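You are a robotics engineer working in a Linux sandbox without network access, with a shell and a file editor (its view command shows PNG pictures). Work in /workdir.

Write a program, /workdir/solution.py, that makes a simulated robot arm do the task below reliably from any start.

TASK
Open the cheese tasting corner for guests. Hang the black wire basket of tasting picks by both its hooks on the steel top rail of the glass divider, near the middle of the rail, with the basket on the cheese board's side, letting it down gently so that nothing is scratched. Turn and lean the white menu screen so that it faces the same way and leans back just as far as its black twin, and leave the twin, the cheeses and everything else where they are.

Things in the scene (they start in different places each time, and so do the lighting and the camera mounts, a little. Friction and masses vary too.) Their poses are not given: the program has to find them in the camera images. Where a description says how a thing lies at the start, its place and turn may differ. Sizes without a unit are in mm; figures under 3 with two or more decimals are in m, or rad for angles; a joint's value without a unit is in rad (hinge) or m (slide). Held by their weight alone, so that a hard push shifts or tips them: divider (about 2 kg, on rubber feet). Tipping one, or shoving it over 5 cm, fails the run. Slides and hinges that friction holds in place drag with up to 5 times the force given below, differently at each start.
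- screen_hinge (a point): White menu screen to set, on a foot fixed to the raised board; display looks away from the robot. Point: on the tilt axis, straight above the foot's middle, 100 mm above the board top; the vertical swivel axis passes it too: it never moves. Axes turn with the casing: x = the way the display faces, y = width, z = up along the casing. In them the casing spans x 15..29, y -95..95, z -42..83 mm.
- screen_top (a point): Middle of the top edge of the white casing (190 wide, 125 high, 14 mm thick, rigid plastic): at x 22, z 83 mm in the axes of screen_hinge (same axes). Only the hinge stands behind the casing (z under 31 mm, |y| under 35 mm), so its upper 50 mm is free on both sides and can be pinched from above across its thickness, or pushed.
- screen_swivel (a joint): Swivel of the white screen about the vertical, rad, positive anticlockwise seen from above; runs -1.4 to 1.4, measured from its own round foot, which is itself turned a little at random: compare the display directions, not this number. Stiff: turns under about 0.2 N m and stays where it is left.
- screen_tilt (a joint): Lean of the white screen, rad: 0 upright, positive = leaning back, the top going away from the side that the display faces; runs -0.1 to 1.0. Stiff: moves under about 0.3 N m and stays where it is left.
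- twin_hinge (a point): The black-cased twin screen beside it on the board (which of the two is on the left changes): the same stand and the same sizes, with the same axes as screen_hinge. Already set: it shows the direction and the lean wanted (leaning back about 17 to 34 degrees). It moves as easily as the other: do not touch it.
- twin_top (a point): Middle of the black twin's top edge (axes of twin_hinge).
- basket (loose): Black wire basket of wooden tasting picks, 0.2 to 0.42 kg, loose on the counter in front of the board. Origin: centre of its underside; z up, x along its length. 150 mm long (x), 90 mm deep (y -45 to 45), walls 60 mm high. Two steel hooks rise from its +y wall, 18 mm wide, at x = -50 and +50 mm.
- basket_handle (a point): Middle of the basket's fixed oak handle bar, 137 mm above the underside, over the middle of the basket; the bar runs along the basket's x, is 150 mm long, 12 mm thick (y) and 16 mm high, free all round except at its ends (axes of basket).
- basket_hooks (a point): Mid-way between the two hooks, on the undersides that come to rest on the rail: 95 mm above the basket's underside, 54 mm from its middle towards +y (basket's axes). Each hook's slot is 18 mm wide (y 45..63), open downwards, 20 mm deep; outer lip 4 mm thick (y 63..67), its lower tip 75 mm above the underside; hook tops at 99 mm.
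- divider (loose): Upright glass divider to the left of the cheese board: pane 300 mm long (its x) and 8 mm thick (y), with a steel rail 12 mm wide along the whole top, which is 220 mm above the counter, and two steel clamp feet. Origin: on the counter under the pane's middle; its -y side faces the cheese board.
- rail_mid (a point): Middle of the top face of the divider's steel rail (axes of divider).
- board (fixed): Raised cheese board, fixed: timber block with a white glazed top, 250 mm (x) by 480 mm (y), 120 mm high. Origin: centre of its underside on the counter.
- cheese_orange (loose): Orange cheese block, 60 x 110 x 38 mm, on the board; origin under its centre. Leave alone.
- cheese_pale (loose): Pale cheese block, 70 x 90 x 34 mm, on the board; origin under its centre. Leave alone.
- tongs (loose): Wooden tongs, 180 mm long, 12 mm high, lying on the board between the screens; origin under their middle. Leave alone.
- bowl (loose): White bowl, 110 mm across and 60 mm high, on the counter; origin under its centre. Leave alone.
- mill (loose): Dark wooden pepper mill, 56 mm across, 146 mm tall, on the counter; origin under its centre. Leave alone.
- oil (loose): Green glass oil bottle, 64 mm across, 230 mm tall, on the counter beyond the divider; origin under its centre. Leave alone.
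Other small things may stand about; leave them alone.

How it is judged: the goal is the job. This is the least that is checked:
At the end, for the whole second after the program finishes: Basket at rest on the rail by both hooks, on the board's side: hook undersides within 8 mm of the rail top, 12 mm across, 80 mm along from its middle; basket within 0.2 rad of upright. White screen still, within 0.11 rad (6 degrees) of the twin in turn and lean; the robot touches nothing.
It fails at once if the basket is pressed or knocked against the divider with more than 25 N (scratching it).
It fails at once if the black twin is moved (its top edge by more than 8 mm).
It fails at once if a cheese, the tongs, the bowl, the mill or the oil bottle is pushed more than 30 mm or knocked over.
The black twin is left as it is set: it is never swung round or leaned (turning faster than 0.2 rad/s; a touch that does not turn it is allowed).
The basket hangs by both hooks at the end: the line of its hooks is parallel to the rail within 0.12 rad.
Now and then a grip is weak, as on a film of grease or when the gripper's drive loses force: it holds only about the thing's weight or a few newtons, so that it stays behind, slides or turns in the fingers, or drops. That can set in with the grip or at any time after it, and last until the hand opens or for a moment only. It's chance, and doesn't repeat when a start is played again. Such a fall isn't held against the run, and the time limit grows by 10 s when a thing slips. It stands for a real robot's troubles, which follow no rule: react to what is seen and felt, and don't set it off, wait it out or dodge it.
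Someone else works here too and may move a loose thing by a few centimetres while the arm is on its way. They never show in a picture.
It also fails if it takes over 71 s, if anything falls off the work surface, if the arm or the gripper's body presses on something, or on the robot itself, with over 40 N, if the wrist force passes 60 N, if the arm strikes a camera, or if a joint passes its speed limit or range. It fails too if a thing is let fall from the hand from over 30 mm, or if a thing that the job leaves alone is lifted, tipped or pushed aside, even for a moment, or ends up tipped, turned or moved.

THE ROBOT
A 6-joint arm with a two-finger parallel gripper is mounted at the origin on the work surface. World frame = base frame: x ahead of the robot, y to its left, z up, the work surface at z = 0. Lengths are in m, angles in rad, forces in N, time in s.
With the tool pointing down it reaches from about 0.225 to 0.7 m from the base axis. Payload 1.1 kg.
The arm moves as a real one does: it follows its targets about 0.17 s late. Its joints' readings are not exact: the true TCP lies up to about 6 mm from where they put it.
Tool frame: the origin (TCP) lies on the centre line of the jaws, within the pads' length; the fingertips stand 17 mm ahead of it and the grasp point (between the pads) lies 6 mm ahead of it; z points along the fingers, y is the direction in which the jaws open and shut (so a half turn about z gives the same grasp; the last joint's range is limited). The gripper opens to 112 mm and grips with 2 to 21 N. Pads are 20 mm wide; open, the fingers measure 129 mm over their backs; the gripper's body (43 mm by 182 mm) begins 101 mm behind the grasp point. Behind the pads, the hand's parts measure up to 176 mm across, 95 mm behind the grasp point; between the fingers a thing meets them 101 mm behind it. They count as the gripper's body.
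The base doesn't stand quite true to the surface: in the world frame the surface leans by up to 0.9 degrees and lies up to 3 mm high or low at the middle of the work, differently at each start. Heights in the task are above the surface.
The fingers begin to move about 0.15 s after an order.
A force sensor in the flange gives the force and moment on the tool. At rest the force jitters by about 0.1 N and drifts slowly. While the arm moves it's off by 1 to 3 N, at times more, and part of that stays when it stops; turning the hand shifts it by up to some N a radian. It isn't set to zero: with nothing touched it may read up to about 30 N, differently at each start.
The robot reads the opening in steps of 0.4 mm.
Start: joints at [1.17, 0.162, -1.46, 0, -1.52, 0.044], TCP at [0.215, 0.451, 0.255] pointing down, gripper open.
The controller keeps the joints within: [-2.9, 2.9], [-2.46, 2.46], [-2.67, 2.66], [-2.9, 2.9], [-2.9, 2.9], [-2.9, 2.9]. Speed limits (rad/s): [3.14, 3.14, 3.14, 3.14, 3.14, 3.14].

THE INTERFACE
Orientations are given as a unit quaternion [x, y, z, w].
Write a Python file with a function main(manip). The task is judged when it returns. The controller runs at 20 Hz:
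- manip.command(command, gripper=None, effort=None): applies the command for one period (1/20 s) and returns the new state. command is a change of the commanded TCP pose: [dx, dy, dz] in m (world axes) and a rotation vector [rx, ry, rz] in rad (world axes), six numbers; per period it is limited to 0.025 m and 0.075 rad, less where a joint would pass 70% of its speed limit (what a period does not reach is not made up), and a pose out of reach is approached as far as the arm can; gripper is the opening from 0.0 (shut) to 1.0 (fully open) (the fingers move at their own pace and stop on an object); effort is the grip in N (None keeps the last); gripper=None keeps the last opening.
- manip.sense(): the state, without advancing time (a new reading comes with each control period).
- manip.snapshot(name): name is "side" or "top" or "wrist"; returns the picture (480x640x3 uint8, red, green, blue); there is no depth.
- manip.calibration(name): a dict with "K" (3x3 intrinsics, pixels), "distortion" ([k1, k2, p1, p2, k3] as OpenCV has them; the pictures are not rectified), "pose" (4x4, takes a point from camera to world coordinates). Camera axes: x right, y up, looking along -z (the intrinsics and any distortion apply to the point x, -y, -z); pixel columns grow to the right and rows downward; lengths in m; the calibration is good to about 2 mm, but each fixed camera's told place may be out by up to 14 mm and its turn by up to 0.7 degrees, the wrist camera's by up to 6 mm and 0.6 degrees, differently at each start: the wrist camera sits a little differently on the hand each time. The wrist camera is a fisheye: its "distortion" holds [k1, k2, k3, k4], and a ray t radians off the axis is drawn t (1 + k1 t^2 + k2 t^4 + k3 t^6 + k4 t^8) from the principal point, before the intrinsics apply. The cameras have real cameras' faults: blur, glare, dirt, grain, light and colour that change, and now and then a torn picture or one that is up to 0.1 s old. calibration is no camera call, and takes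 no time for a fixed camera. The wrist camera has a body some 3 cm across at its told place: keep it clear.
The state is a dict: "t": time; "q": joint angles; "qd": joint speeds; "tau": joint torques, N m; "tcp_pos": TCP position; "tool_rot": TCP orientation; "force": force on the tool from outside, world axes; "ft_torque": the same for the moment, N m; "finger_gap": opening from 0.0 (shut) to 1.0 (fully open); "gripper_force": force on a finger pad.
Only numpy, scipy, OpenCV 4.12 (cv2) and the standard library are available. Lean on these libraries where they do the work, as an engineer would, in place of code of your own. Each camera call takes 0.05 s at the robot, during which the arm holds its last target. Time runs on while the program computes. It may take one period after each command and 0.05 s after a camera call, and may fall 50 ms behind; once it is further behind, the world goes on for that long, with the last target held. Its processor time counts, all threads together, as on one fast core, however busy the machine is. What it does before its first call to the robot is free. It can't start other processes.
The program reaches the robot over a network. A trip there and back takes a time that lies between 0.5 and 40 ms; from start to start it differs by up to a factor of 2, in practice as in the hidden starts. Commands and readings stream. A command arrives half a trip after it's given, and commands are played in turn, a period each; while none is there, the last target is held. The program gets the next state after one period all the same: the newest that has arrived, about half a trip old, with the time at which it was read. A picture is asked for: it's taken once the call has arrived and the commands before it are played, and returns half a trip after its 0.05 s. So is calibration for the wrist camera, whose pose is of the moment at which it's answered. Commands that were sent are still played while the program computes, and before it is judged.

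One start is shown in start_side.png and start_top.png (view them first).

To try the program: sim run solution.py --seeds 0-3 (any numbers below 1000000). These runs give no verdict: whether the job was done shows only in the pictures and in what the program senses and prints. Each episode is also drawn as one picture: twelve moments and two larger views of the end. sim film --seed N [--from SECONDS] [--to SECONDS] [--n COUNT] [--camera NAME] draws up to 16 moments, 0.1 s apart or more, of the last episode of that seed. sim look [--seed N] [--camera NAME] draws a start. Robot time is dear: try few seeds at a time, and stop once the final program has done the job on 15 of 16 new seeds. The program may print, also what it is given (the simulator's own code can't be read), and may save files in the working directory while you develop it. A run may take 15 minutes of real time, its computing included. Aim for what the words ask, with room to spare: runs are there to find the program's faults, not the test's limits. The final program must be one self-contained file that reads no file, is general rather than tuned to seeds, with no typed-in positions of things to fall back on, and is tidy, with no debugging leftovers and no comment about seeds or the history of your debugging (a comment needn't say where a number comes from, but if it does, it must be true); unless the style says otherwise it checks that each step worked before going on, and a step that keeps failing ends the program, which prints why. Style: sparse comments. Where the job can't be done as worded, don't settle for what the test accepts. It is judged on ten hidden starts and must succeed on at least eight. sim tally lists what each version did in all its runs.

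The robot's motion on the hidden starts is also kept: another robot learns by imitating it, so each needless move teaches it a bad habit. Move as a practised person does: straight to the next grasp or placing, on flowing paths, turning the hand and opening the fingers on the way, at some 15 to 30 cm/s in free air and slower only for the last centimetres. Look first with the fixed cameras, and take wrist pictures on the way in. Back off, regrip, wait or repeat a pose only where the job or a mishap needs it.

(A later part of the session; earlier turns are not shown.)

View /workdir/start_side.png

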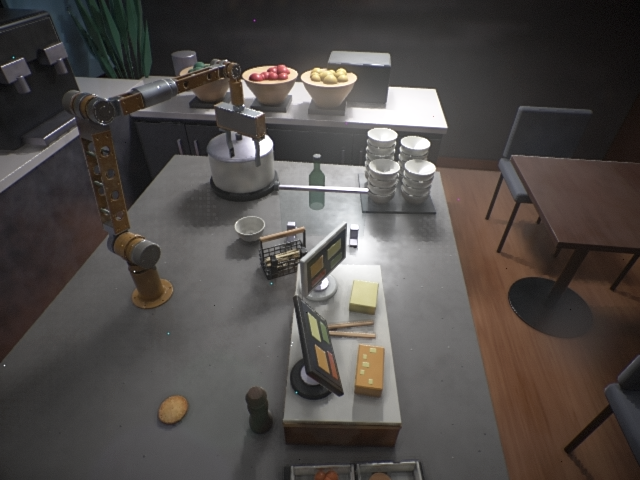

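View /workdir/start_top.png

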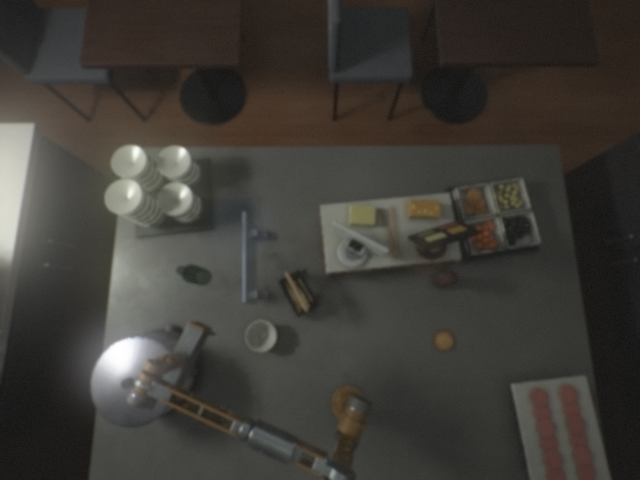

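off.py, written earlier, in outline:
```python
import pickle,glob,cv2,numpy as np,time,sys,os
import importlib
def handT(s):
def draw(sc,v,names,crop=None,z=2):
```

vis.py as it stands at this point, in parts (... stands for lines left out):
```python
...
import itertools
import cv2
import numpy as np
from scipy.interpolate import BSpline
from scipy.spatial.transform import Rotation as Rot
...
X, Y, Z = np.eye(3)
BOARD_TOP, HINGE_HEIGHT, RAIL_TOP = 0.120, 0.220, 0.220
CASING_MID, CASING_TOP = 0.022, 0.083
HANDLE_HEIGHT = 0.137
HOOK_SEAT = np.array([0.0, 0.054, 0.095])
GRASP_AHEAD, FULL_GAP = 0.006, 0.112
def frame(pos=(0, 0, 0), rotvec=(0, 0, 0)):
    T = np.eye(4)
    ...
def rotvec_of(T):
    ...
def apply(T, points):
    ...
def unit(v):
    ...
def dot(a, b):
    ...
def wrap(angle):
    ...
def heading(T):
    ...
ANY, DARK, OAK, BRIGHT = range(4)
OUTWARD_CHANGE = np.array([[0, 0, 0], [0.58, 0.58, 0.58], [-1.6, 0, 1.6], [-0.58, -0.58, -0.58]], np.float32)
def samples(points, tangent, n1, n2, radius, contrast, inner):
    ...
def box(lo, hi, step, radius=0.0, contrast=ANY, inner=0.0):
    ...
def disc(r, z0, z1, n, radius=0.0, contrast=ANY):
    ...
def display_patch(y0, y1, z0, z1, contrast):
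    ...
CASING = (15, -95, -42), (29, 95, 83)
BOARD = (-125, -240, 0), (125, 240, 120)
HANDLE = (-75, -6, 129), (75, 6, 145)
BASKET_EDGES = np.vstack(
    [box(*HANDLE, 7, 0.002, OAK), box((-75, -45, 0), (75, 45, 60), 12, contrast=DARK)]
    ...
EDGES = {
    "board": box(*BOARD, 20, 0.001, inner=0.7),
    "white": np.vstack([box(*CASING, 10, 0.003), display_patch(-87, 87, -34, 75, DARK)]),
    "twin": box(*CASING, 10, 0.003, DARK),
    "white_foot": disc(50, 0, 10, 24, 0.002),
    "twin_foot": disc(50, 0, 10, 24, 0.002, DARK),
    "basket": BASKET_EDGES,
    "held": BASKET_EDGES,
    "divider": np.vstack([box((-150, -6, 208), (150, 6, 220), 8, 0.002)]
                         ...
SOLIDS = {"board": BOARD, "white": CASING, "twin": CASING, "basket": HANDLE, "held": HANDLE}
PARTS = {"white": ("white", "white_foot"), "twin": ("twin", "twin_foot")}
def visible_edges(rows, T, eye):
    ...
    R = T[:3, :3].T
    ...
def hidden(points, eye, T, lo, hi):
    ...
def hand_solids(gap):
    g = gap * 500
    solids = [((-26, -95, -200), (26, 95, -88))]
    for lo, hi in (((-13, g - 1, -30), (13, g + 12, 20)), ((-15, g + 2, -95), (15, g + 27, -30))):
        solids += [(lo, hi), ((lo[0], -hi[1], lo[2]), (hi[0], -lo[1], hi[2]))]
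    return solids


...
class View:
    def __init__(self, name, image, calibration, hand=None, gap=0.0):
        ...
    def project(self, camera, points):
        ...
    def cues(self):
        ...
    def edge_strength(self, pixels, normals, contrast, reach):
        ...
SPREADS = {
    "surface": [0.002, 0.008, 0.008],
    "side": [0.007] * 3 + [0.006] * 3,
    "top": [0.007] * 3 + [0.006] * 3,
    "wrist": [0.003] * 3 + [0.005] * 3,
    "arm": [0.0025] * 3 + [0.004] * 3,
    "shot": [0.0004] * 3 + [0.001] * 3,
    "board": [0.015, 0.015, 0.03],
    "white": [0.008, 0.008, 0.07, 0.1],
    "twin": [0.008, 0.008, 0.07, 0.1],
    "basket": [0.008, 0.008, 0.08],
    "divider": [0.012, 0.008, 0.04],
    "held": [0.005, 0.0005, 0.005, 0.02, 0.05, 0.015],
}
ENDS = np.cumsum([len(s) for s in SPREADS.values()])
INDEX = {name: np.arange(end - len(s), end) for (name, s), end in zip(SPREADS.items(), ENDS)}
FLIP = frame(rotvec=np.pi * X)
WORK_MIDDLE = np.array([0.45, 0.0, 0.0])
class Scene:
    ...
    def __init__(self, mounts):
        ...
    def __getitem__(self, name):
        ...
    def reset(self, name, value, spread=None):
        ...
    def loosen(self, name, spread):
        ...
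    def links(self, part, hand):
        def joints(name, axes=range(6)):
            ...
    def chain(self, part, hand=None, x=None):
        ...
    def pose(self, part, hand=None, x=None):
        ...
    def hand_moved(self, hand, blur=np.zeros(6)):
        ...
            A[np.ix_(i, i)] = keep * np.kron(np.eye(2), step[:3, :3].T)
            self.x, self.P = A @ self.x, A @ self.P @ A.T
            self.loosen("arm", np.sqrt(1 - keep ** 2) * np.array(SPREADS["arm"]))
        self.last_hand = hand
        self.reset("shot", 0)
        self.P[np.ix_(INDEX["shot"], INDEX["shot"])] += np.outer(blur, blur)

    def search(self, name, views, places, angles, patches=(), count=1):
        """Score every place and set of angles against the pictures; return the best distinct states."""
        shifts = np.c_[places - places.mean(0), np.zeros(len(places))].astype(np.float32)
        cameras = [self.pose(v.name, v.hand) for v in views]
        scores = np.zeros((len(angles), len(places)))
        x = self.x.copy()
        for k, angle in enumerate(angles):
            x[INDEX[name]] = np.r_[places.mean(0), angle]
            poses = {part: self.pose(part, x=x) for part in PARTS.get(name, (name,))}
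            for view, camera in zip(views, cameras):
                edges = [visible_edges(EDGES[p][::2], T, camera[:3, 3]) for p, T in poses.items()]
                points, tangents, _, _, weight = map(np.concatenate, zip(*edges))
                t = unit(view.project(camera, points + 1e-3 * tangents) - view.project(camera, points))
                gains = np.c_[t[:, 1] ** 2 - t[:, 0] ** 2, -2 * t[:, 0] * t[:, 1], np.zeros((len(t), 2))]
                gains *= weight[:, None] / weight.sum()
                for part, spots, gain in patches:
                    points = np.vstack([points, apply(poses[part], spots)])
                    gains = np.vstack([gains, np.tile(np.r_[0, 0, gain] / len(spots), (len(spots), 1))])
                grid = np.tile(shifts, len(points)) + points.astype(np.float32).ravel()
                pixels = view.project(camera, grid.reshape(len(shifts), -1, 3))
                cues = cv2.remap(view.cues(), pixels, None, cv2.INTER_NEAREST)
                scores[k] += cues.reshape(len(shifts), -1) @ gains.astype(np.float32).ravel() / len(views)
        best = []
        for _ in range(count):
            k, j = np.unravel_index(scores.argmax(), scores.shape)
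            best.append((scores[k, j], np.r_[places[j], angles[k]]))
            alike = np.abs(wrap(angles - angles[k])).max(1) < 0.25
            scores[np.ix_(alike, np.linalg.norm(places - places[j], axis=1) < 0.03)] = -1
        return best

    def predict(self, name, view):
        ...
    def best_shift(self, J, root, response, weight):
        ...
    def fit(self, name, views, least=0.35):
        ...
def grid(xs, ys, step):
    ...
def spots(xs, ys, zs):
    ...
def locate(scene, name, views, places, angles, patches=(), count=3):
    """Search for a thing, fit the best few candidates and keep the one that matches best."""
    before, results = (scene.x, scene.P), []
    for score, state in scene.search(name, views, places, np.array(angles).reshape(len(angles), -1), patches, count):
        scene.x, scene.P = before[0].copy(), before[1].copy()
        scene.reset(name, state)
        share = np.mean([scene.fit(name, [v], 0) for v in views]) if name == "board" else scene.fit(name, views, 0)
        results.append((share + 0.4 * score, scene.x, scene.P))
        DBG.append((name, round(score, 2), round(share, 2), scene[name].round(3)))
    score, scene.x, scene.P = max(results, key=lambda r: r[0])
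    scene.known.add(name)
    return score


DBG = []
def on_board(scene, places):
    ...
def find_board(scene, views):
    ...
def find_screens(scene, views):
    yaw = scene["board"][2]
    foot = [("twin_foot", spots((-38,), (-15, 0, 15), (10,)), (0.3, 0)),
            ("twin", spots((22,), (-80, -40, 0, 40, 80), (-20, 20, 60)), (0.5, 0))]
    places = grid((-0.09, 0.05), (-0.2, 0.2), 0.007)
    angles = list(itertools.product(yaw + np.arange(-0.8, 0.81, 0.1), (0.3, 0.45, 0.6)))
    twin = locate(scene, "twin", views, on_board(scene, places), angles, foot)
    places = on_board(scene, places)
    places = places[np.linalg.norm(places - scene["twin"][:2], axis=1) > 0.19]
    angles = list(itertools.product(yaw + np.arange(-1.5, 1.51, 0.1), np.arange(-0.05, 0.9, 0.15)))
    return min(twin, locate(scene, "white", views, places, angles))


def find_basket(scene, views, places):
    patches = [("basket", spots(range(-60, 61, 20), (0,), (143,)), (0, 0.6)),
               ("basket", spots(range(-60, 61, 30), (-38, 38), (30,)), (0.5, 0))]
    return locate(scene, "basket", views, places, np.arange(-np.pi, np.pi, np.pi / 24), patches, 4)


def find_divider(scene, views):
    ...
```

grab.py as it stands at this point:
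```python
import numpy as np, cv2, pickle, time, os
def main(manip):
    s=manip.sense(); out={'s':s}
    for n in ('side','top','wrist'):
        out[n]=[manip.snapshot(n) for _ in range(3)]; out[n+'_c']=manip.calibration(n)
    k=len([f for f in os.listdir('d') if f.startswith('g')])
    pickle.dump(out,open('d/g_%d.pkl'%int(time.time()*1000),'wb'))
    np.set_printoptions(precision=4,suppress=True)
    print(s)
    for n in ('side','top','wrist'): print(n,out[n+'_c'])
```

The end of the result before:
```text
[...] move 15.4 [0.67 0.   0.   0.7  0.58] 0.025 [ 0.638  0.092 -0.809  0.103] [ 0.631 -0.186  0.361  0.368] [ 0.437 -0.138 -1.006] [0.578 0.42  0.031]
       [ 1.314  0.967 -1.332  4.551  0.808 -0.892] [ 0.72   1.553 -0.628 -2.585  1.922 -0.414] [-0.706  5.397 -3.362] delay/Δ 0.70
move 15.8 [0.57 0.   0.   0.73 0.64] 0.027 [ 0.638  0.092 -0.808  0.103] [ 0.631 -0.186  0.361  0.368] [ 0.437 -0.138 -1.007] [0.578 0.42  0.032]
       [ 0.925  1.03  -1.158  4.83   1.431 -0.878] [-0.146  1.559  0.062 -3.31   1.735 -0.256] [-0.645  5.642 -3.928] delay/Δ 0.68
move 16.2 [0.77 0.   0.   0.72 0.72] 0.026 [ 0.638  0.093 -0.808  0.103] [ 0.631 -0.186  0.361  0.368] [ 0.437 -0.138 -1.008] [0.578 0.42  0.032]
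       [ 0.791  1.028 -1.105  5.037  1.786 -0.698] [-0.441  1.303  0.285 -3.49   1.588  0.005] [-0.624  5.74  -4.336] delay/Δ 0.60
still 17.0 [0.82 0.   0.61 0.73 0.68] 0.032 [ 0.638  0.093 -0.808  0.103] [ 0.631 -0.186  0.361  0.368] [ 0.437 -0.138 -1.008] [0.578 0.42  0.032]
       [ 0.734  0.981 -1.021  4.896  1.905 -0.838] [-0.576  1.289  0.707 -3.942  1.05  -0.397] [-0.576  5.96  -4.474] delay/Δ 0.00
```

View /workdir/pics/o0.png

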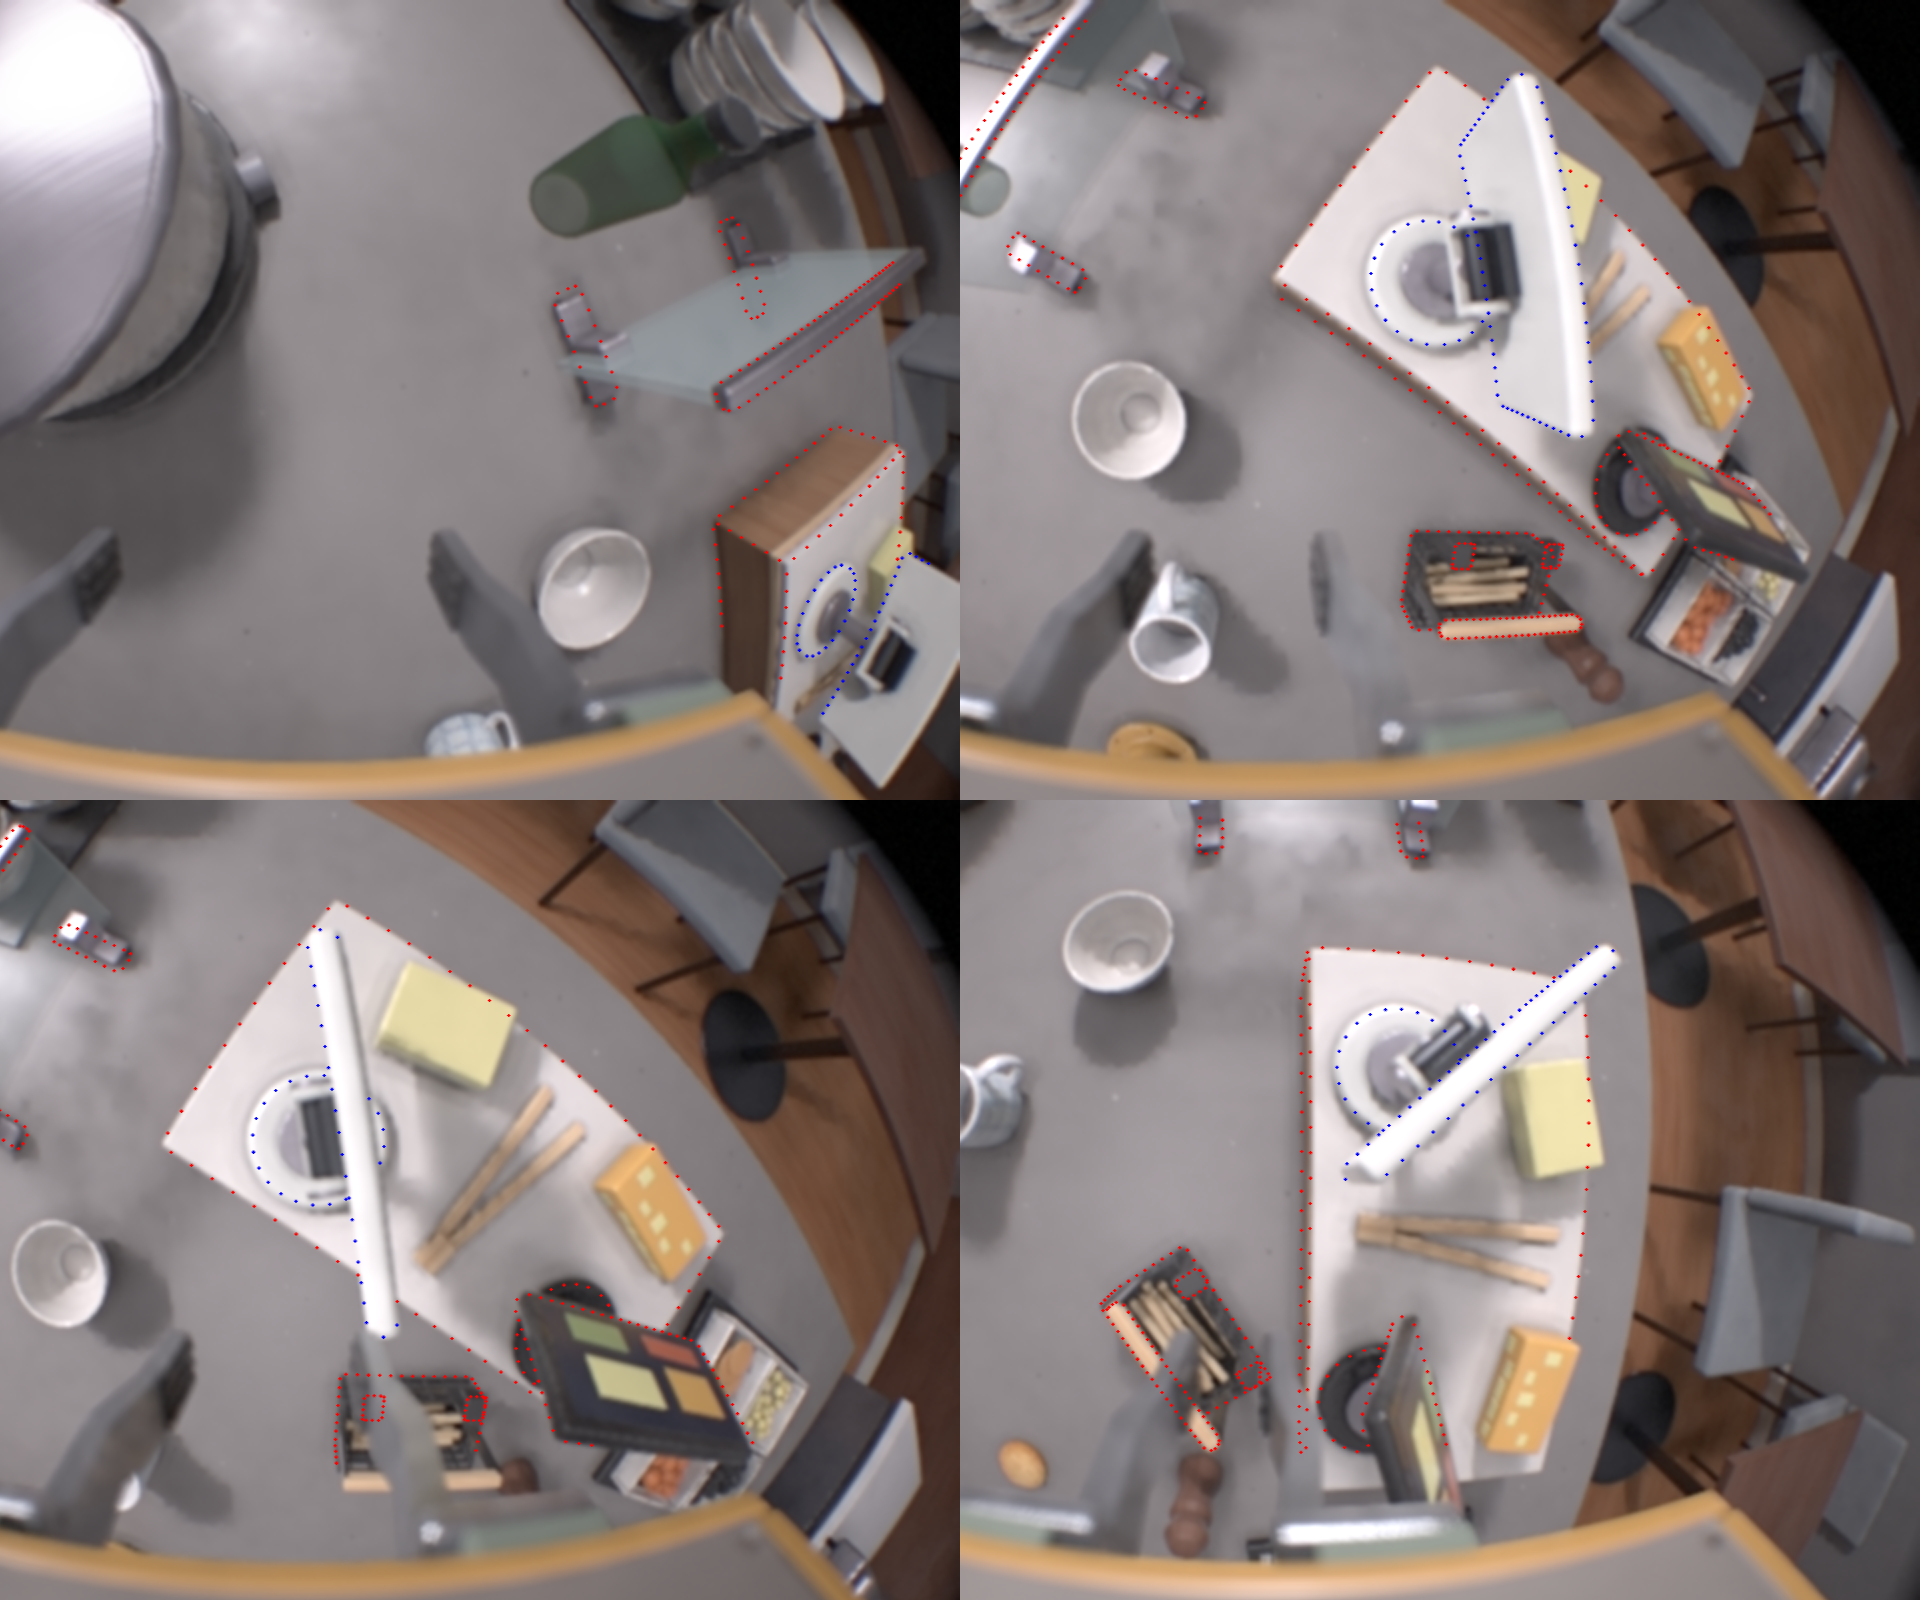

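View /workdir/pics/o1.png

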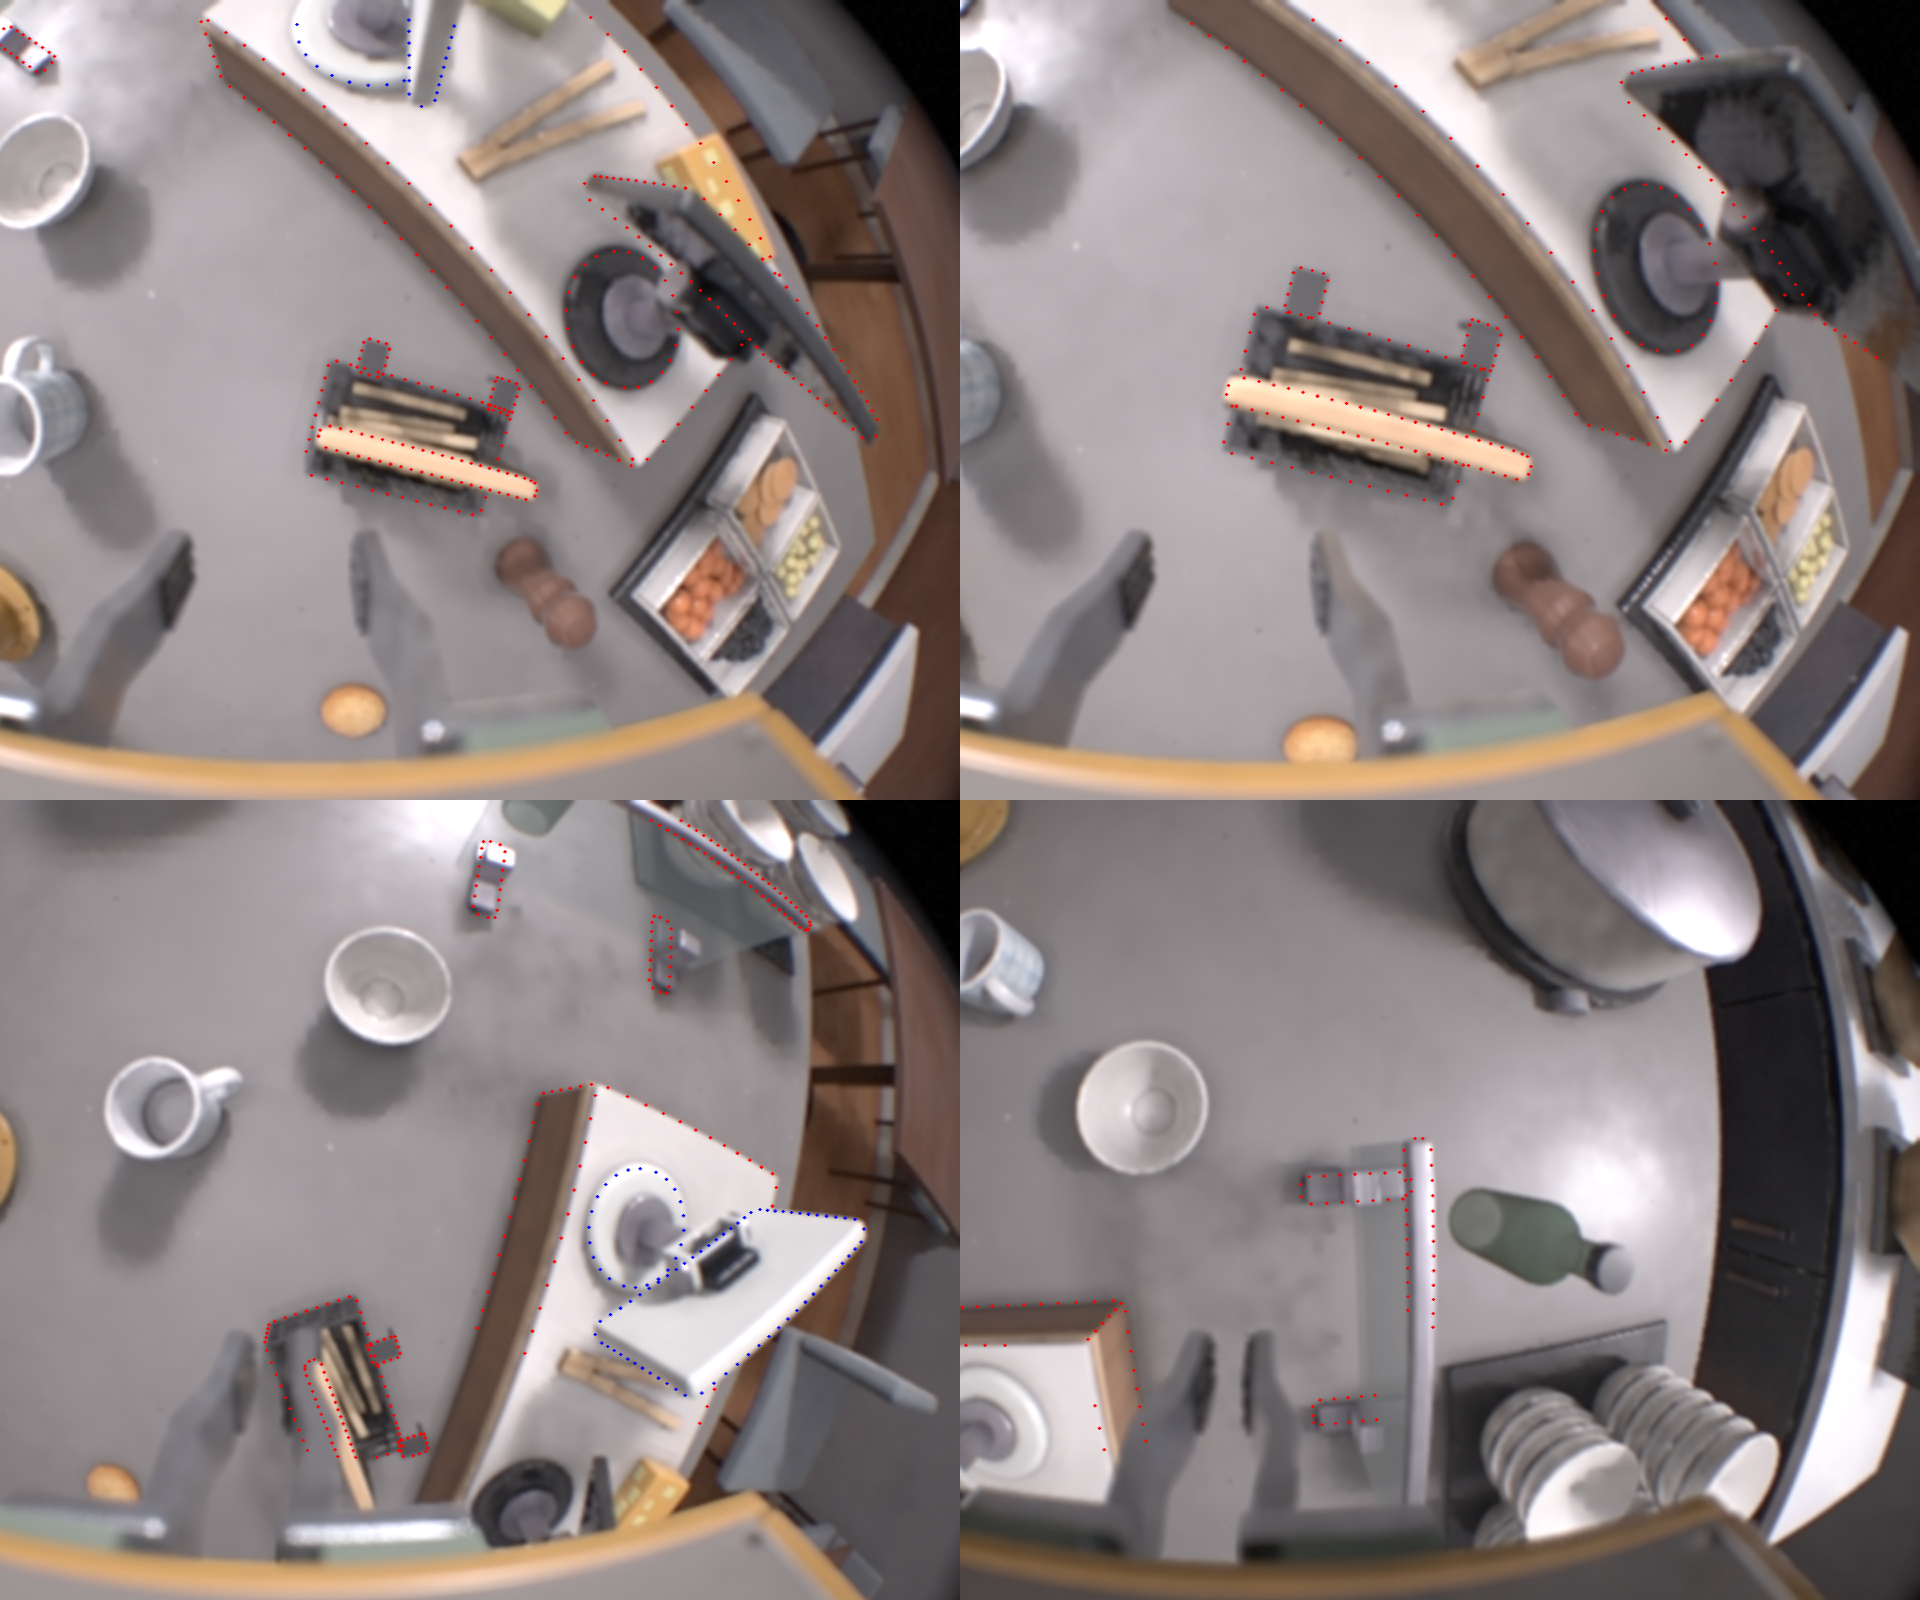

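```bash
cd /workdir; cat > lag.py <<'E'
from off import *
from scipy.optimize import least_squares
log,pics=pickle.load(open(sorted(glob.glob('d/s_*'))[-1],'rb'))
t=np.array([l[0]['t'] for l in log]); c=np.array([l[1] for l in log]); p=np.array([l[0]['tcp_pos'] for l in log])
tt=np.c_[t-.05,t].ravel()+np.arange(2*len(t))*1e-7; cc=np.stack([np.vstack([c[:1],c[:-1]]),c],1).reshape(-1,3)
for lags in ([.12],[.14],[.16],[.1,.2],[.06,.13,.2],[.07,.14,.23],[.05,.1,.15,.25]):
    m=np.mean([np.stack([np.interp(t-l,tt,cc[:,k]) for k in range(3)],1) for l in lags],0); e=(p-m)[20:]
    print(lags,e.mean(0)*1e3,e.std(0)*1e3)
E
python3 lag.py
```

```text
[0.12] [-0.192  2.785  2.971] [4.096 6.    3.245]
[0.14] [0.028 2.676 2.939] [2.938 4.449 2.392]
[0.16] [0.241 2.567 2.907] [1.841 2.937 1.561]
[0.1, 0.2] [0.153 2.627 2.923] [2.33  3.525 1.952]
[0.06, 0.13, 0.2] [-0.096  2.729  2.954] [3.49  5.141 2.792]
[0.07, 0.14, 0.23] [0.077 2.638 2.927] [2.567 3.881 2.081]
[0.05, 0.1, 0.15, 0.25] [-0.004  2.692  2.942] [3.084 4.578 2.471]
```

```bash
cd /workdir; python3 - <<'E'
s=open('vis.py').read()
s=s.replace("g = gap * 500","g = gap * 500").replace("disc(50,","disc(52,")
s=s.replace('''        DBG.append((name, round(score, 2), round(share, 2), scene[name].round(3)))\n''','').replace("DBG = []\n\n\n","")
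s=s.replace('''    def search(self''','''    def constrain(self, row, error, spread):
        gain = self.P @ row / (row @ self.P @ row + spread ** 2)
        self.x, self.P = self.x - gain * error, self.P - np.outer(gain, row @ self.P)

    def search(self''')
s=s.replace('''

def grid(''','''
    def follow(self, name, views, spread, least=0.4):
        """Fit a thing that may have been moved: a jump is believed only if it matches clearly better."""
        before = self.x.copy(), self.P.copy()
        still = self.fit(name, views, least), self.x, self.P
        self.x, self.P = before
        self.loosen(name, spread)
        share = self.fit(name, views, least)
        if share < max(least, still[0] + 0.06):
            share, self.x, self.P = still
        return share


def grid(''')
s=s.replace("grid((-0.09, 0.05), (-0.2, 0.2), 0.007)","grid((-0.1, 0.02), (-0.2, 0.2), 0.008)").replace("np.pi / 24), patches","np.pi / 20), patches")
s+='''

# ---------------------------------------------------------------- arm
LAG, SPEED, ACCELERATION, TURN_RADIUS = 0.185, 0.26, 0.55, 0.26
SHOULDER, HAND_LENGTH = np.array([-0.018, 0.194]), 0.295


class Failure(Exception):
    pass


def hand_of(state):
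    return frame(state["tcp_pos"], Rot.from_quat(state["tool_rot"]).as_rotvec())


def coordinates(T):
    """Position, tilt from straight down and yaw; the yaw is unwrapped into the last joint's range."""
    axis = np.cross(-Z, T[:3, 2])
    tilt = unit(axis) * np.arccos(np.clip(-T[2, 2], -1, 1))
    bearing = np.arctan2(T[1, 3], T[0, 3])
    return np.r_[T[:3, 3], tilt[:2], bearing + wrap(heading(frame(rotvec=-tilt) @ T) - bearing)]


def pose_at(c):
    return frame(c[:3], (c[3], c[4], 0)) @ frame(rotvec=c[5] * Z) @ FLIP


def shifted(T, offset):
    return frame(offset) @ T


def backed(T, distance):
    return T @ frame(-distance * Z)


def stretch(T):
    """Distance from the shoulder to the wrist; the arm is straight at 0.82 m."""
    wrist = backed(T, HAND_LENGTH)[:3, 3]
    return np.linalg.norm([np.hypot(*wrist[:2]), wrist[2]] - SHOULDER)


class Arm:
    def __init__(self, manip):
        self.manip = manip
        self.state = manip.sense()
        self.target = hand_of(self.state)
        self.history = [(self.state["t"], self.target)]
        self.bias = np.zeros(6)
        self.forces = [self.state["force"]]
        self.opening = self.effort = None

    @property
    def hand(self):
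        return hand_of(self.state)

    @property
    def gap(self):
        return self.state["finger_gap"] * FULL_GAP

    def force(self, n=2):
        return np.mean(self.forces[-n:], axis=0)

    def grip(self, gap, effort=None):
        self.opening, self.effort = gap / FULL_GAP, effort

    def step(self, target=None, free=False):
        """One period towards target. In free air, learn how far the arm settles from its command."""
        change = np.zeros(6)
        if target is not None:
            change = np.r_[target[:3, 3] - self.target[:3, 3], rotvec_of(target @ np.linalg.inv(self.target))]
            change /= max(1, np.linalg.norm(change[:3]) / 0.02, np.linalg.norm(change[3:]) / 0.062)
        self.target = self.moved(self.target, change)
        correction = np.zeros(6)
        if free:
            correction, self.bias = -0.2 * self.bias, 0.8 * self.bias
        self.state = self.manip.command(change + correction, self.opening, self.effort)
        self.forces.append(self.state["force"])
        self.history.append((self.state["t"], self.target))
        if free:
            self.learn_bias()

    @staticmethod
    def moved(T, change):
        T = T.copy()
        T[:3, :3] = frame(rotvec=change[3:])[:3, :3] @ T[:3, :3]
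        T[:3, 3] += change[:3]
        return T

    def learn_bias(self):
        times, targets = zip(*self.history[-8:])
        offsets = np.array([np.r_[T[:3, 3] - self.target[:3, 3], rotvec_of(T @ np.linalg.inv(self.target))] for T in targets])
        expected = np.array([np.interp(times[-1] - LAG, times, column) for column in offsets.T])
        hand = self.hand
        error = np.r_[hand[:3, 3] - self.target[:3, 3], rotvec_of(hand @ np.linalg.inv(self.target))] - expected
        travel = np.linalg.norm(offsets[0] * [1, 1, 1, 0.2, 0.2, 0.2])
        self.bias += 0.12 * np.clip(error, -0.01, 0.01) / (1 + (travel / 0.025) ** 2)

    def wait(self, seconds):
        for _ in range(round(seconds * 20)):
            self.step()

    def move(self, keys, end_speed=0.05, speed=SPEED, each=None):
        """Glide along a spline whose corners keys() gives anew each period.

        each(distance left) runs every period; if it returns True the move stops and returns False.
        """
        start = coordinates(self.target)
        corners = np.array([start] + [coordinates(T) for T in keys()])
        degree = min(2, len(corners) - 1)
        knots = np.r_[[0] * degree, np.linspace(0, 1, len(corners) - degree + 1), [1] * degree]
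        us = np.linspace(0, 1, 200)
        basis = BSpline(knots, np.eye(len(corners)), degree)
        u, v, clock = 0.0, 0.02, self.state["t"]
        while True:
            wanted = np.array([start] + [coordinates(T) for T in keys()]) - corners
            corners += np.clip(0.5 * wanted, *np.outer((-1, 1), [0.006] * 3 + [0.025] * 3))
            steps = np.diff(basis(us) @ corners, axis=0)
            lengths = np.r_[0, np.cumsum(1e-9 + np.maximum(np.linalg.norm(steps[:, :3], axis=1),
                                                           TURN_RADIUS * np.linalg.norm(steps[:, 3:], axis=1)))]
            done = np.interp(u, us, lengths)
            left = lengths[-1] - done
            v = min(speed, v + ACCELERATION / 20, np.sqrt(end_speed ** 2 + ACCELERATION * max(left - 0.015, 0)))
            period = np.clip(self.state["t"] - clock, 0.05, 0.075)
            clock = self.state["t"]
            u = np.interp(done + v * period, lengths, us)
            self.step(pose_at(basis(u) @ corners), free=True)
            if each is not None and each(max(left - v * period, 0)):
                return False
            if u >= 1 and np.abs(wanted[-1]).max() < 0.002:
                return True


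# ---------------------------------------------------------------- the job
PINCH_HEIGHT, PINCH_ASIDE = 0.065, 0.040
SET_WITHIN, ACCEPT_WITHIN = 0.03, 0.055
NUDGE = [0.02, 0.02, 0.1]
TRIES = 3


class Job:
    def __init__(self, manip):
        self.manip, self.arm = manip, Arm(manip)
        self.calibration = {name: manip.calibration(name) for name in ("side", "top", "wrist")}
        mounts = {name: np.array(c["pose"]) @ FLIP for name, c in self.calibration.items()}
        mounts["wrist"] = np.linalg.inv(hand_of(manip.sense())) @ mounts["wrist"]
        self.scene = Scene(mounts)
        self.shares = {}

    def say(self, text):
        print(f"{self.arm.state['t']:5.1f} s  {text}")

    # ---- looking

    def fixed_view(self, name):
        return View(name, self.manip.snapshot(name), self.calibration[name])

    def wrist_view(self):
        before = self.manip.sense()
        image = self.manip.snapshot("wrist")
        after = self.arm.state = self.manip.sense()
        step = np.linalg.inv(hand_of(before)) @ hand_of(after)
        travel = np.r_[step[:3, 3], rotvec_of(step)]
        period = max(after["t"] - before["t"], 0.05)
        hand = hand_of(before) @ frame(*np.split(travel * (1 - 0.058 / period), 2))
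        self.scene.hand_moved(hand, travel * 0.035 / period)
        return View("wrist", image, self.calibration["wrist"], hand, self.arm.gap)

    def survey(self):
        for _ in range(TRIES):
            scene = self.scene = Scene(self.scene.mounts)
            views = [self.fixed_view("side"), self.fixed_view("top")]
            scores = {"board": find_board(scene, views), "screens": find_screens(scene, views),
                      "basket": find_basket(scene, views, on_board(scene, grid((-0.4, -0.17), (-0.26, 0.26), 0.009))),
                      "divider": find_divider(scene, views)}
            self.say(f"survey {({k: round(float(v), 2) for k, v in scores.items()})}")
            missing = [name for name, score in scores.items() if score < 0.55]
            if not missing:
                return
        raise Failure("cannot find the " + " and the ".join(missing))

    def update(self, name, view):
        if name in ("basket", "divider"):
            self.shares[name] = self.scene.follow(name, [view], NUDGE)
        elif name == "held":
            self.shares[name] = self.scene.follow(name, [view], [0.008, 0, 0.008, 0.08, 0.2, 0.05])
        else:
            self.shares[name] = self.scene.fit(name, [view])

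    def glances(self, distances, names):
        """A per-period task that takes wrist pictures at these distances from the goal, and fits one thing a period."""
        distances, pending = list(distances), []

        def each(left):
            if distances and left <= distances[0] and not pending:
                distances[:] = [d for d in distances if d < left]
                view = self.wrist_view()
                pending.extend((name, view) for name in names)
            if pending:
                self.update(*pending.pop(0))
            while pending and left == 0:
                self.update(*pending.pop(0))

        return each

    def arm_error(self):
        x = self.scene["arm"]
        return frame(x[:3], x[3:])

    def aim(self, T):
        """The reading at which the hand truly is at T."""
        return T @ np.linalg.inv(self.arm_error())

    def true_hand(self):
        return self.arm.hand @ self.arm_error()

    def close(self, effort):
        """Shut the fingers, giving way sideways so that they centre on the thing."""
        arm = self.arm
        arm.grip(0, effort)
        for _ in range(4):
            arm.step(free=True)
        rest, gaps = arm.force(), []
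        for _ in range(30):
            jaw = arm.target[:3, 1]
            push = (arm.force(1) - rest) @ jaw
            arm.step(shifted(arm.target, jaw * 1e-4 * np.sign(push) * np.clip(abs(push) - 2, 0, 8)))
            gaps.append(arm.gap)
            if len(gaps) > 3 and abs(gaps[-1] - gaps[-3]) < 0.0005:
                break
        return arm.gap

    def open(self, gap):
        self.arm.grip(gap)
        shut = self.arm.gap
        for _ in range(20):
            self.arm.step()
            if self.arm.gap > min(shut + 0.008, gap - 0.003):
                break

    # ---- screen

    def screen_error(self):
        return wrap(self.scene["twin"][2:] - self.scene["white"][2:])

    def screen_at(self, angles):
        x = self.scene.x.copy()
        x[INDEX["white"][2:]] = angles
        return self.scene.pose("white", x=x)

    def plan_pinch(self):
        """Pinch to the side on which one push both turns and leans the casing; slant the hand as reach needs."""
        turn, lean = self.screen_error()
        aside = PINCH_ASIDE * np.clip(turn / 0.2, -1, 1) * (1 if lean > -0.1 else -1)
        ends = self.scene.pose("white"), self.screen_at(self.scene["twin"][2:])
        grips = [frame((CASING_MID, aside, PINCH_HEIGHT), slant * X) @ frame(rotvec=np.pi / 2 * Z) @ FLIP
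                 @ frame(-GRASP_AHEAD * Z) for slant in sorted(np.arange(-0.5, 0.61, 0.05), key=abs)]
        return min(grips, key=lambda G: max(0.775, *(stretch(backed(T @ G, d)) for T in ends for d in (0, 0.07))))

    def pinch_screen(self, from_afar):
        arm, scene = self.arm, self.scene
        grip = self.plan_pinch()
        here = arm.target

        def keys():
            goal = self.aim(scene.pose("white") @ grip)
            if not from_afar:
                return [backed(here, 0.05), backed(goal, 0.05), goal]
            rise = shifted(here, 0.06 * unit((goal - here)[:3, 3]) + Z * (goal[2, 3] + 0.09 - here[2, 3]))
            return [rise, backed(goal, 0.11), goal]

        arm.grip(0.05, 21)
        arm.move(keys, each=self.glances((0.36, 0.2, 0.09) if from_afar else (0.05,), ("board", "white", "twin")))
        return 0.010 < self.close(21) < 0.024

    def feel_casing(self):
        """The pinched casing's middle plane passes between the pads."""
        scene, reading = self.scene, self.arm.hand
        (casing, casing_twists), (hand, hand_twists) = scene.chain("white"), scene.chain("hand", reading)
        point, normal = apply(hand, GRASP_AHEAD * Z), casing[:3, 0]
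        row = np.r_[normal, np.cross(point, normal)] @ (hand_twists - casing_twists)
        scene.constrain(row, (point - casing[:3, 3]) @ normal - CASING_MID, 0.0008 + abs(self.arm.gap - 0.014) / 2)

    def measure_screen(self, spread, pinched, side=True):
        scene = self.scene
        views = [self.wrist_view()] + ([self.fixed_view("side")] if side else [])
        scene.fit("board", views[:1])
        scene.loosen("white", [0, 0, spread, spread])
        if pinched:
            self.feel_casing()
        share = scene.fit("white", views)
        if share < 0.45 or spread > 0.2:
            views.append(self.fixed_view("top"))
            angles = np.array(list(itertools.product(np.arange(-1.5, 1.5, 0.1), np.arange(-0.1, 1, 0.1))))
            scene.x[INDEX["white"]] = scene.search("white", views, scene["white"][None, :2], angles)[0][1]
            scene.loosen("white", [0, 0, 0.07, 0.07])
            share = scene.fit("white", views)
        scene.fit("twin", views[:1])
        self.say(f"screen {scene['white'].round(3)} twin {scene['twin'].round(3)} error {self.screen_error().round(3)} share {share:.2f} gap {self.arm.gap:.4f}")
        return share > 0.35

    def steer_screen(self):
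        """Swing the pinched casing to the twin's angles, yielding in its plane. False if the pinch gives way."""
        arm, scene = self.arm, self.scene
        start, change = scene["white"][2:], self.screen_error()
        grip = np.linalg.inv(self.screen_at(start)) @ arm.target @ self.arm_error()
        n = int(20 * (0.35 + 1.7 * np.linalg.norm(change)))
        rest, give = arm.force(), np.zeros(3)
        for i in range(1, n + 6):
            u = 0.5 - 0.5 * np.cos(np.pi * min(i / n, 1))
            casing = self.screen_at(start + u * change)
            push = (arm.force() - rest) @ casing[:3, :3]
            give = np.clip(give + 5e-5 * np.sign(push) * np.clip(np.abs(push) - 6, 0, 15) * [0, 1, 1], -0.01, 0.01)
            arm.step(self.aim(casing @ frame(give) @ grip))
            holding = 0.008 < arm.gap < 0.024 and np.linalg.norm(push) < 42
            if not holding:
                arm.step(arm.hand)
                break
        scene.x[INDEX["white"][2:]] = start + u * change
        return holding

    def set_screen(self):
        for attempt in range(TRIES + 1):
            holding = self.pinch_screen(from_afar=attempt == 0)
            seen = self.measure_screen(0.03, holding, side=False)
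            for _ in range(3):
                if not holding or np.abs(self.screen_error()).max() < SET_WITHIN:
                    break
                holding = self.steer_screen()
                seen = self.measure_screen(0.08 if holding else 0.3, holding)
            self.open(0.05)
            if seen and np.abs(self.screen_error()).max() < ACCEPT_WITHIN:
                return
            self.say("the screen is not set yet: pinching it again")
        raise Failure("the white screen will not stay at its twin's angles")

    # ---- basket

    def hanging_pose(self, along=0.0, away=0.0, above=0.0):
        return self.scene.pose("divider") @ frame(np.array([along, -away, RAIL_TOP + above]) - HOOK_SEAT)

    def clearance(self, hand):
        """Least distance from the gripper's body and the wrist camera to the two casings."""
        points = np.vstack([apply(np.linalg.inv(hand) @ self.scene.pose(n), EDGES["twin"][:, :3]) for n in PARTS])
        body = np.linalg.norm(np.maximum(np.abs(points + 0.15 * Z) - [0.022, 0.091, 0.07], 0), axis=1)
        camera = np.linalg.norm(points - self.scene.mounts["wrist"][:3, 3], axis=1) - 0.025
        return min(body.min(), camera.min())

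    def plan_grasp(self):
        """Grasp the handle's middle; slant the hand only to clear the screens or to reach the rail."""
        basket, hanging = self.scene.pose("basket"), self.hanging_pose(above=0.035)

        def grip(slant):
            return (frame((HANDLE_HEIGHT - 0.004) * Z, (*slant, 0)) @ frame(rotvec=np.pi * Z) @ FLIP
                    @ frame(-GRASP_AHEAD * Z))

        def cost(slant):
            G = grip(slant)
            return (40 * max(0.025 - self.clearance(basket @ G), 0) + 5 * max(stretch(hanging @ G) - 0.79, 0)
                    + abs(slant[0]) + 0.3 * abs(slant[1]))

        return grip(min(itertools.product((-0.14, -0.07, 0, 0.07, 0.14), (-0.16, -0.08, 0, 0.08, 0.16)), key=cost))

    def grasp_basket(self):
        arm, scene = self.arm, self.scene
        grip, here = self.plan_grasp(), arm.target
        away = backed(here, 0.08 if here[2, 3] > 0.25 else 0.03)

        def keys():
            goal = self.aim(scene.pose("basket") @ grip)
            over = shifted(goal, Z * max(away[2, 3] - goal[2, 3] - 0.02, 0.1))
            return [away, over, shifted(goal, 0.08 * Z), goal]

        arm.grip(0.06, 21)
        arm.move(keys, each=self.glances((0.27, 0.16, 0.09, 0.04), ("board", "basket")))
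        self.say(f"basket {scene['basket'].round(3)} {self.shares}")
        if not 0.008 < self.close(21) < 0.018:
            return False
        scene.hold = np.linalg.inv(grip) @ frame(HANDLE_HEIGHT * Z)
        scene.reset("held", 0)
        scene.known = scene.known - {"basket"} | {"held"}
        return True

    def holding(self):
        return self.arm.gap > 0.006

    def in_hand(self):
        x = self.scene.x.copy()
        x[INDEX["arm"]] = x[INDEX["shot"]] = 0
        return self.scene.pose("held", np.eye(4), x)

    def hand_for(self, along, away, above):
        return self.aim(self.hanging_pose(along, away, above) @ np.linalg.inv(self.in_hand()))

    def hook_offset(self, hand):
        """The hooks' seat from the middle of the rail's top, in the divider's axes."""
        hooks = apply(self.scene.pose("held", hand), HOOK_SEAT)
        return apply(np.linalg.inv(self.scene.pose("divider")), hooks) - RAIL_TOP * Z

    def carry(self, along):
        arm, here = self.arm, self.arm.target
        look = self.glances((0.32, 0.17, 0.08, 0.03), ("divider", "held"))
        board = self.scene.pose("board")

        def keys():
            goal, before = self.hand_for(along, 0, 0.031), self.hand_for(along, 0.05, 0.042)
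            up = shifted(here, Z * (before[2, 3] + 0.02 - here[2, 3]))
            corner = apply(np.linalg.inv(board), before[:3, 3])
            corner[:2] = min(corner[0], -0.26), min(corner[1] - 0.02, 0.33)
            via = coordinates(before)
            via[:3], via[5] = apply(board, corner), via[5] + 0.15 * (coordinates(here)[5] - via[5])
            return [shifted(here, 0.1 * Z), up, pose_at(via), before, goal]

        return arm.move(keys, 0.04, each=lambda left: look(left) or not self.holding())

    def lower(self, along, away):
        """Let the hooks down until the rail takes the weight. Returns their height over the rail's top then."""
        arm = self.arm
        above, rest, aside = self.hook_offset(arm.target)[2], None, self.scene.pose("divider")[:3, 1]
        for i in range(120):
            above -= 0.002 if above > 0.006 else 0.0009
            arm.step(self.hand_for(along, away, above))
            if i == 4:
                rest = arm.force(3)
            push = np.zeros(3) if rest is None else arm.force() - rest
            away -= 1e-4 * np.sign(push @ aside) * np.clip(abs(push @ aside) - 2, 0, 5)
            if push[2] > 3 or above < -0.012 or not self.holding():
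                break
        self.say(f"lowered {above:.4f} offset {self.hook_offset(arm.hand).round(4)} push {push.round(1)} away {away:.4f}")
        arm.step(arm.hand)
        return self.hook_offset(arm.hand)[2]

    def hang_basket(self):
        arm = self.arm
        along = min(np.arange(0, -0.046, -0.005), key=lambda a: max(stretch(self.hand_for(a, 0, 0.04)), 0.8))
        if not self.carry(along):
            return False
        self.say(f"divider {self.scene['divider'].round(3)} held {self.scene['held'].round(4)} along {along} {self.shares}")
        for away in (0, -0.003, 0.003):
            height = self.lower(along, away)
            if not self.holding():
                return False
            if height < 0.009:
                break
            self.say("a hook landed on top of the rail: lifting it off")
            arm.move(lambda: [self.hand_for(along, 0, 0.031)], each=self.glances((0.003,), ("divider", "held")))
        else:
            raise Failure("the hooks will not go over the rail")
        self.open(0.05)
        return self.leave_basket()

    def leave_basket(self):
        """Rise clear of the handle and see whether the basket hangs."""
        arm, scene = self.arm, self.scene
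        basket, clear = scene.pose("held", arm.hand), shifted(arm.target, 0.05 * Z)
        while stretch(clear) > 0.8:
            clear = shifted(clear, -0.003 * unit(clear[:3, 3] * [1, 1, 0]))
        arm.move(lambda: [shifted(arm.target if False else clear, 0 * Z)])
        arm.wait(0.15)
        view = self.wrist_view()
        scene.fit("divider", [view])
        scene.hold = np.linalg.inv(scene.pose("hand", view.hand)) @ basket @ frame(HANDLE_HEIGHT * Z)
        scene.reset("held", 0, [0.004, 0.004, 0.004, 0.06, 0.03, 0.02])
        share = scene.fit("held", [view, self.fixed_view("side")][:1])
        offset = self.hook_offset(view.hand)
        lean = rotvec_of(np.linalg.inv(scene.pose("divider")) @ scene.pose("held", view.hand))
        self.say(f"hooks {(offset * 1e3).round(1)} mm from the rail's middle, basket turned {lean.round(3)} {share:.2f}")
        return share > 0.35 and abs(offset[1]) < 0.012 and abs(offset[2]) < 0.009

    def find_basket_again(self):
        arm, scene = self.arm, self.scene
        self.open(0.06)
        scene.known -= {"held", "basket"}
        up = shifted(arm.target, Z * max(0.27 - arm.target[2, 3], 0))
        arm.move(lambda: [up])
        arm.wait(0.3)
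        views = [self.wrist_view(), self.fixed_view("side"), self.fixed_view("top")]
        places = arm.hand[:2, 3] + grid((-0.15, 0.15), (-0.2, 0.15), 0.009)
        if find_basket(scene, views, places) < 0.7:
            raise Failure("the basket is not standing on the counter")

    def run(self):
        self.survey()
        self.set_screen()
        for _ in range(TRIES):
            if self.grasp_basket() and self.hang_basket():
                self.say("done")
                return
            self.say("the basket is not in the hand: looking for it")
            self.find_basket_again()
        raise Failure("the basket keeps slipping")


def main(manip):
    try:
        Job(manip).run()
    except Failure as failure:
        print("Stopped:", failure)
'''
open('solution.py','w').write(s)
E
cat > mkdev.py <<'E'
s=open('solution.py').read().replace('def main(manip):','def main0(manip):')
s+='''

import pickle, time, traceback
class Rec:
    def __init__(s,m): s.m=m; s.log=[]
    def __getattr__(s,n):
        def f(*a):
            r=getattr(s.m,n)(*a); s.log.append((n,a,r)); return r
        return f
FITS=[]
_fit=Scene.fit
def fit(self,name,views,least=0.35):
    r=_fit(self,name,views,least)
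    FITS.append((len(REC.log),name,[(v.name,v.hand,v.gap) for v in views],r,self.x.copy(),self.hold,set(self.known),self.mounts))
    return r
Scene.fit=fit
def main(manip):
    global REC
    REC=Rec(manip)
    try: main0(REC)
    except Exception: traceback.print_exc(file=__import__('sys').stdout)
    finally:
        n='d/r_%d.pkl'%int(time.time()*1000); print(n)
        pickle.dump((REC.log,FITS),open(n,'wb'))
'''
open('dev.py','w').write(s)
E
python3 mkdev.py; sim run dev.py --seeds 3
```

```text
seed 3: ran (21.51 s, 0.77 s of it while the program computed)
  peaks (forces smoothed over 0.04 s; joint_speed as a share of its limit): {'wrist_N': 8.23, 'joint_speed': 0.29}; upsets: ['basket was moved 25 mm at 11.8 s']
  printed:
      0.0 s  survey {'board': 1.2, 'screens': 0.81, 'basket': 1.36, 'divider': 1.04}
      4.7 s  screen [ 0.638  0.092 -0.819  0.105] twin [ 0.632 -0.187  0.35   0.405] error [1.168 0.299] share 0.81 gap 0.0142
      7.5 s  screen [0.637 0.091 0.37  0.334] twin [ 0.632 -0.187  0.35   0.405] error [-0.021  0.071] share 0.71 gap 0.0153
      8.3 s  screen [0.637 0.091 0.269 0.502] twin [ 0.631 -0.188  0.35   0.405] error [ 0.081 -0.097] share 0.49 gap 0.0149
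      9.3 s  screen [0.637 0.092 0.404 0.395] twin [ 0.631 -0.187  0.35   0.405] error [-0.053  0.01 ] share 0.59 gap 0.0142
     13.0 s  basket [ 0.437 -0.139 -1.004] {'board': np.float64(0.9240957640126677), 'white': np.float64(0.8234276928074968), 'twin': 0.0, 'basket': np.float64(0.8485618760337467)}
     17.5 s  divider [0.578 0.421 0.03 ] held [ 0.0014  0.0005  0.     -0.009   0.0002 -0.0008] along 0.0 {'board': np.float64(0.9240957640126677), 'white': np.float64(0.8234276928074968), 'twin': 0.0, 'basket': np.float64(0.8485618760337467), 'divider': np.float64(0.6206188052133813), 'held': np.float64(0.7610450442969312)}
     18.8 s  lowered -0.0078 offset [ 0.0024  0.0026 -0.0003] push [-0.6  0.6  3.1] away 0.0000
     20.1 s  hooks [-0.1 -4.2  1.4] mm from the rail's middle, basket turned [ 0.076 -0.009  0.007] 0.90
     20.1 s  done
    d/r_1799219442668.pkl
seed 3 drawn, picture: /workdir/pics/film_10_3.png
1 run
```

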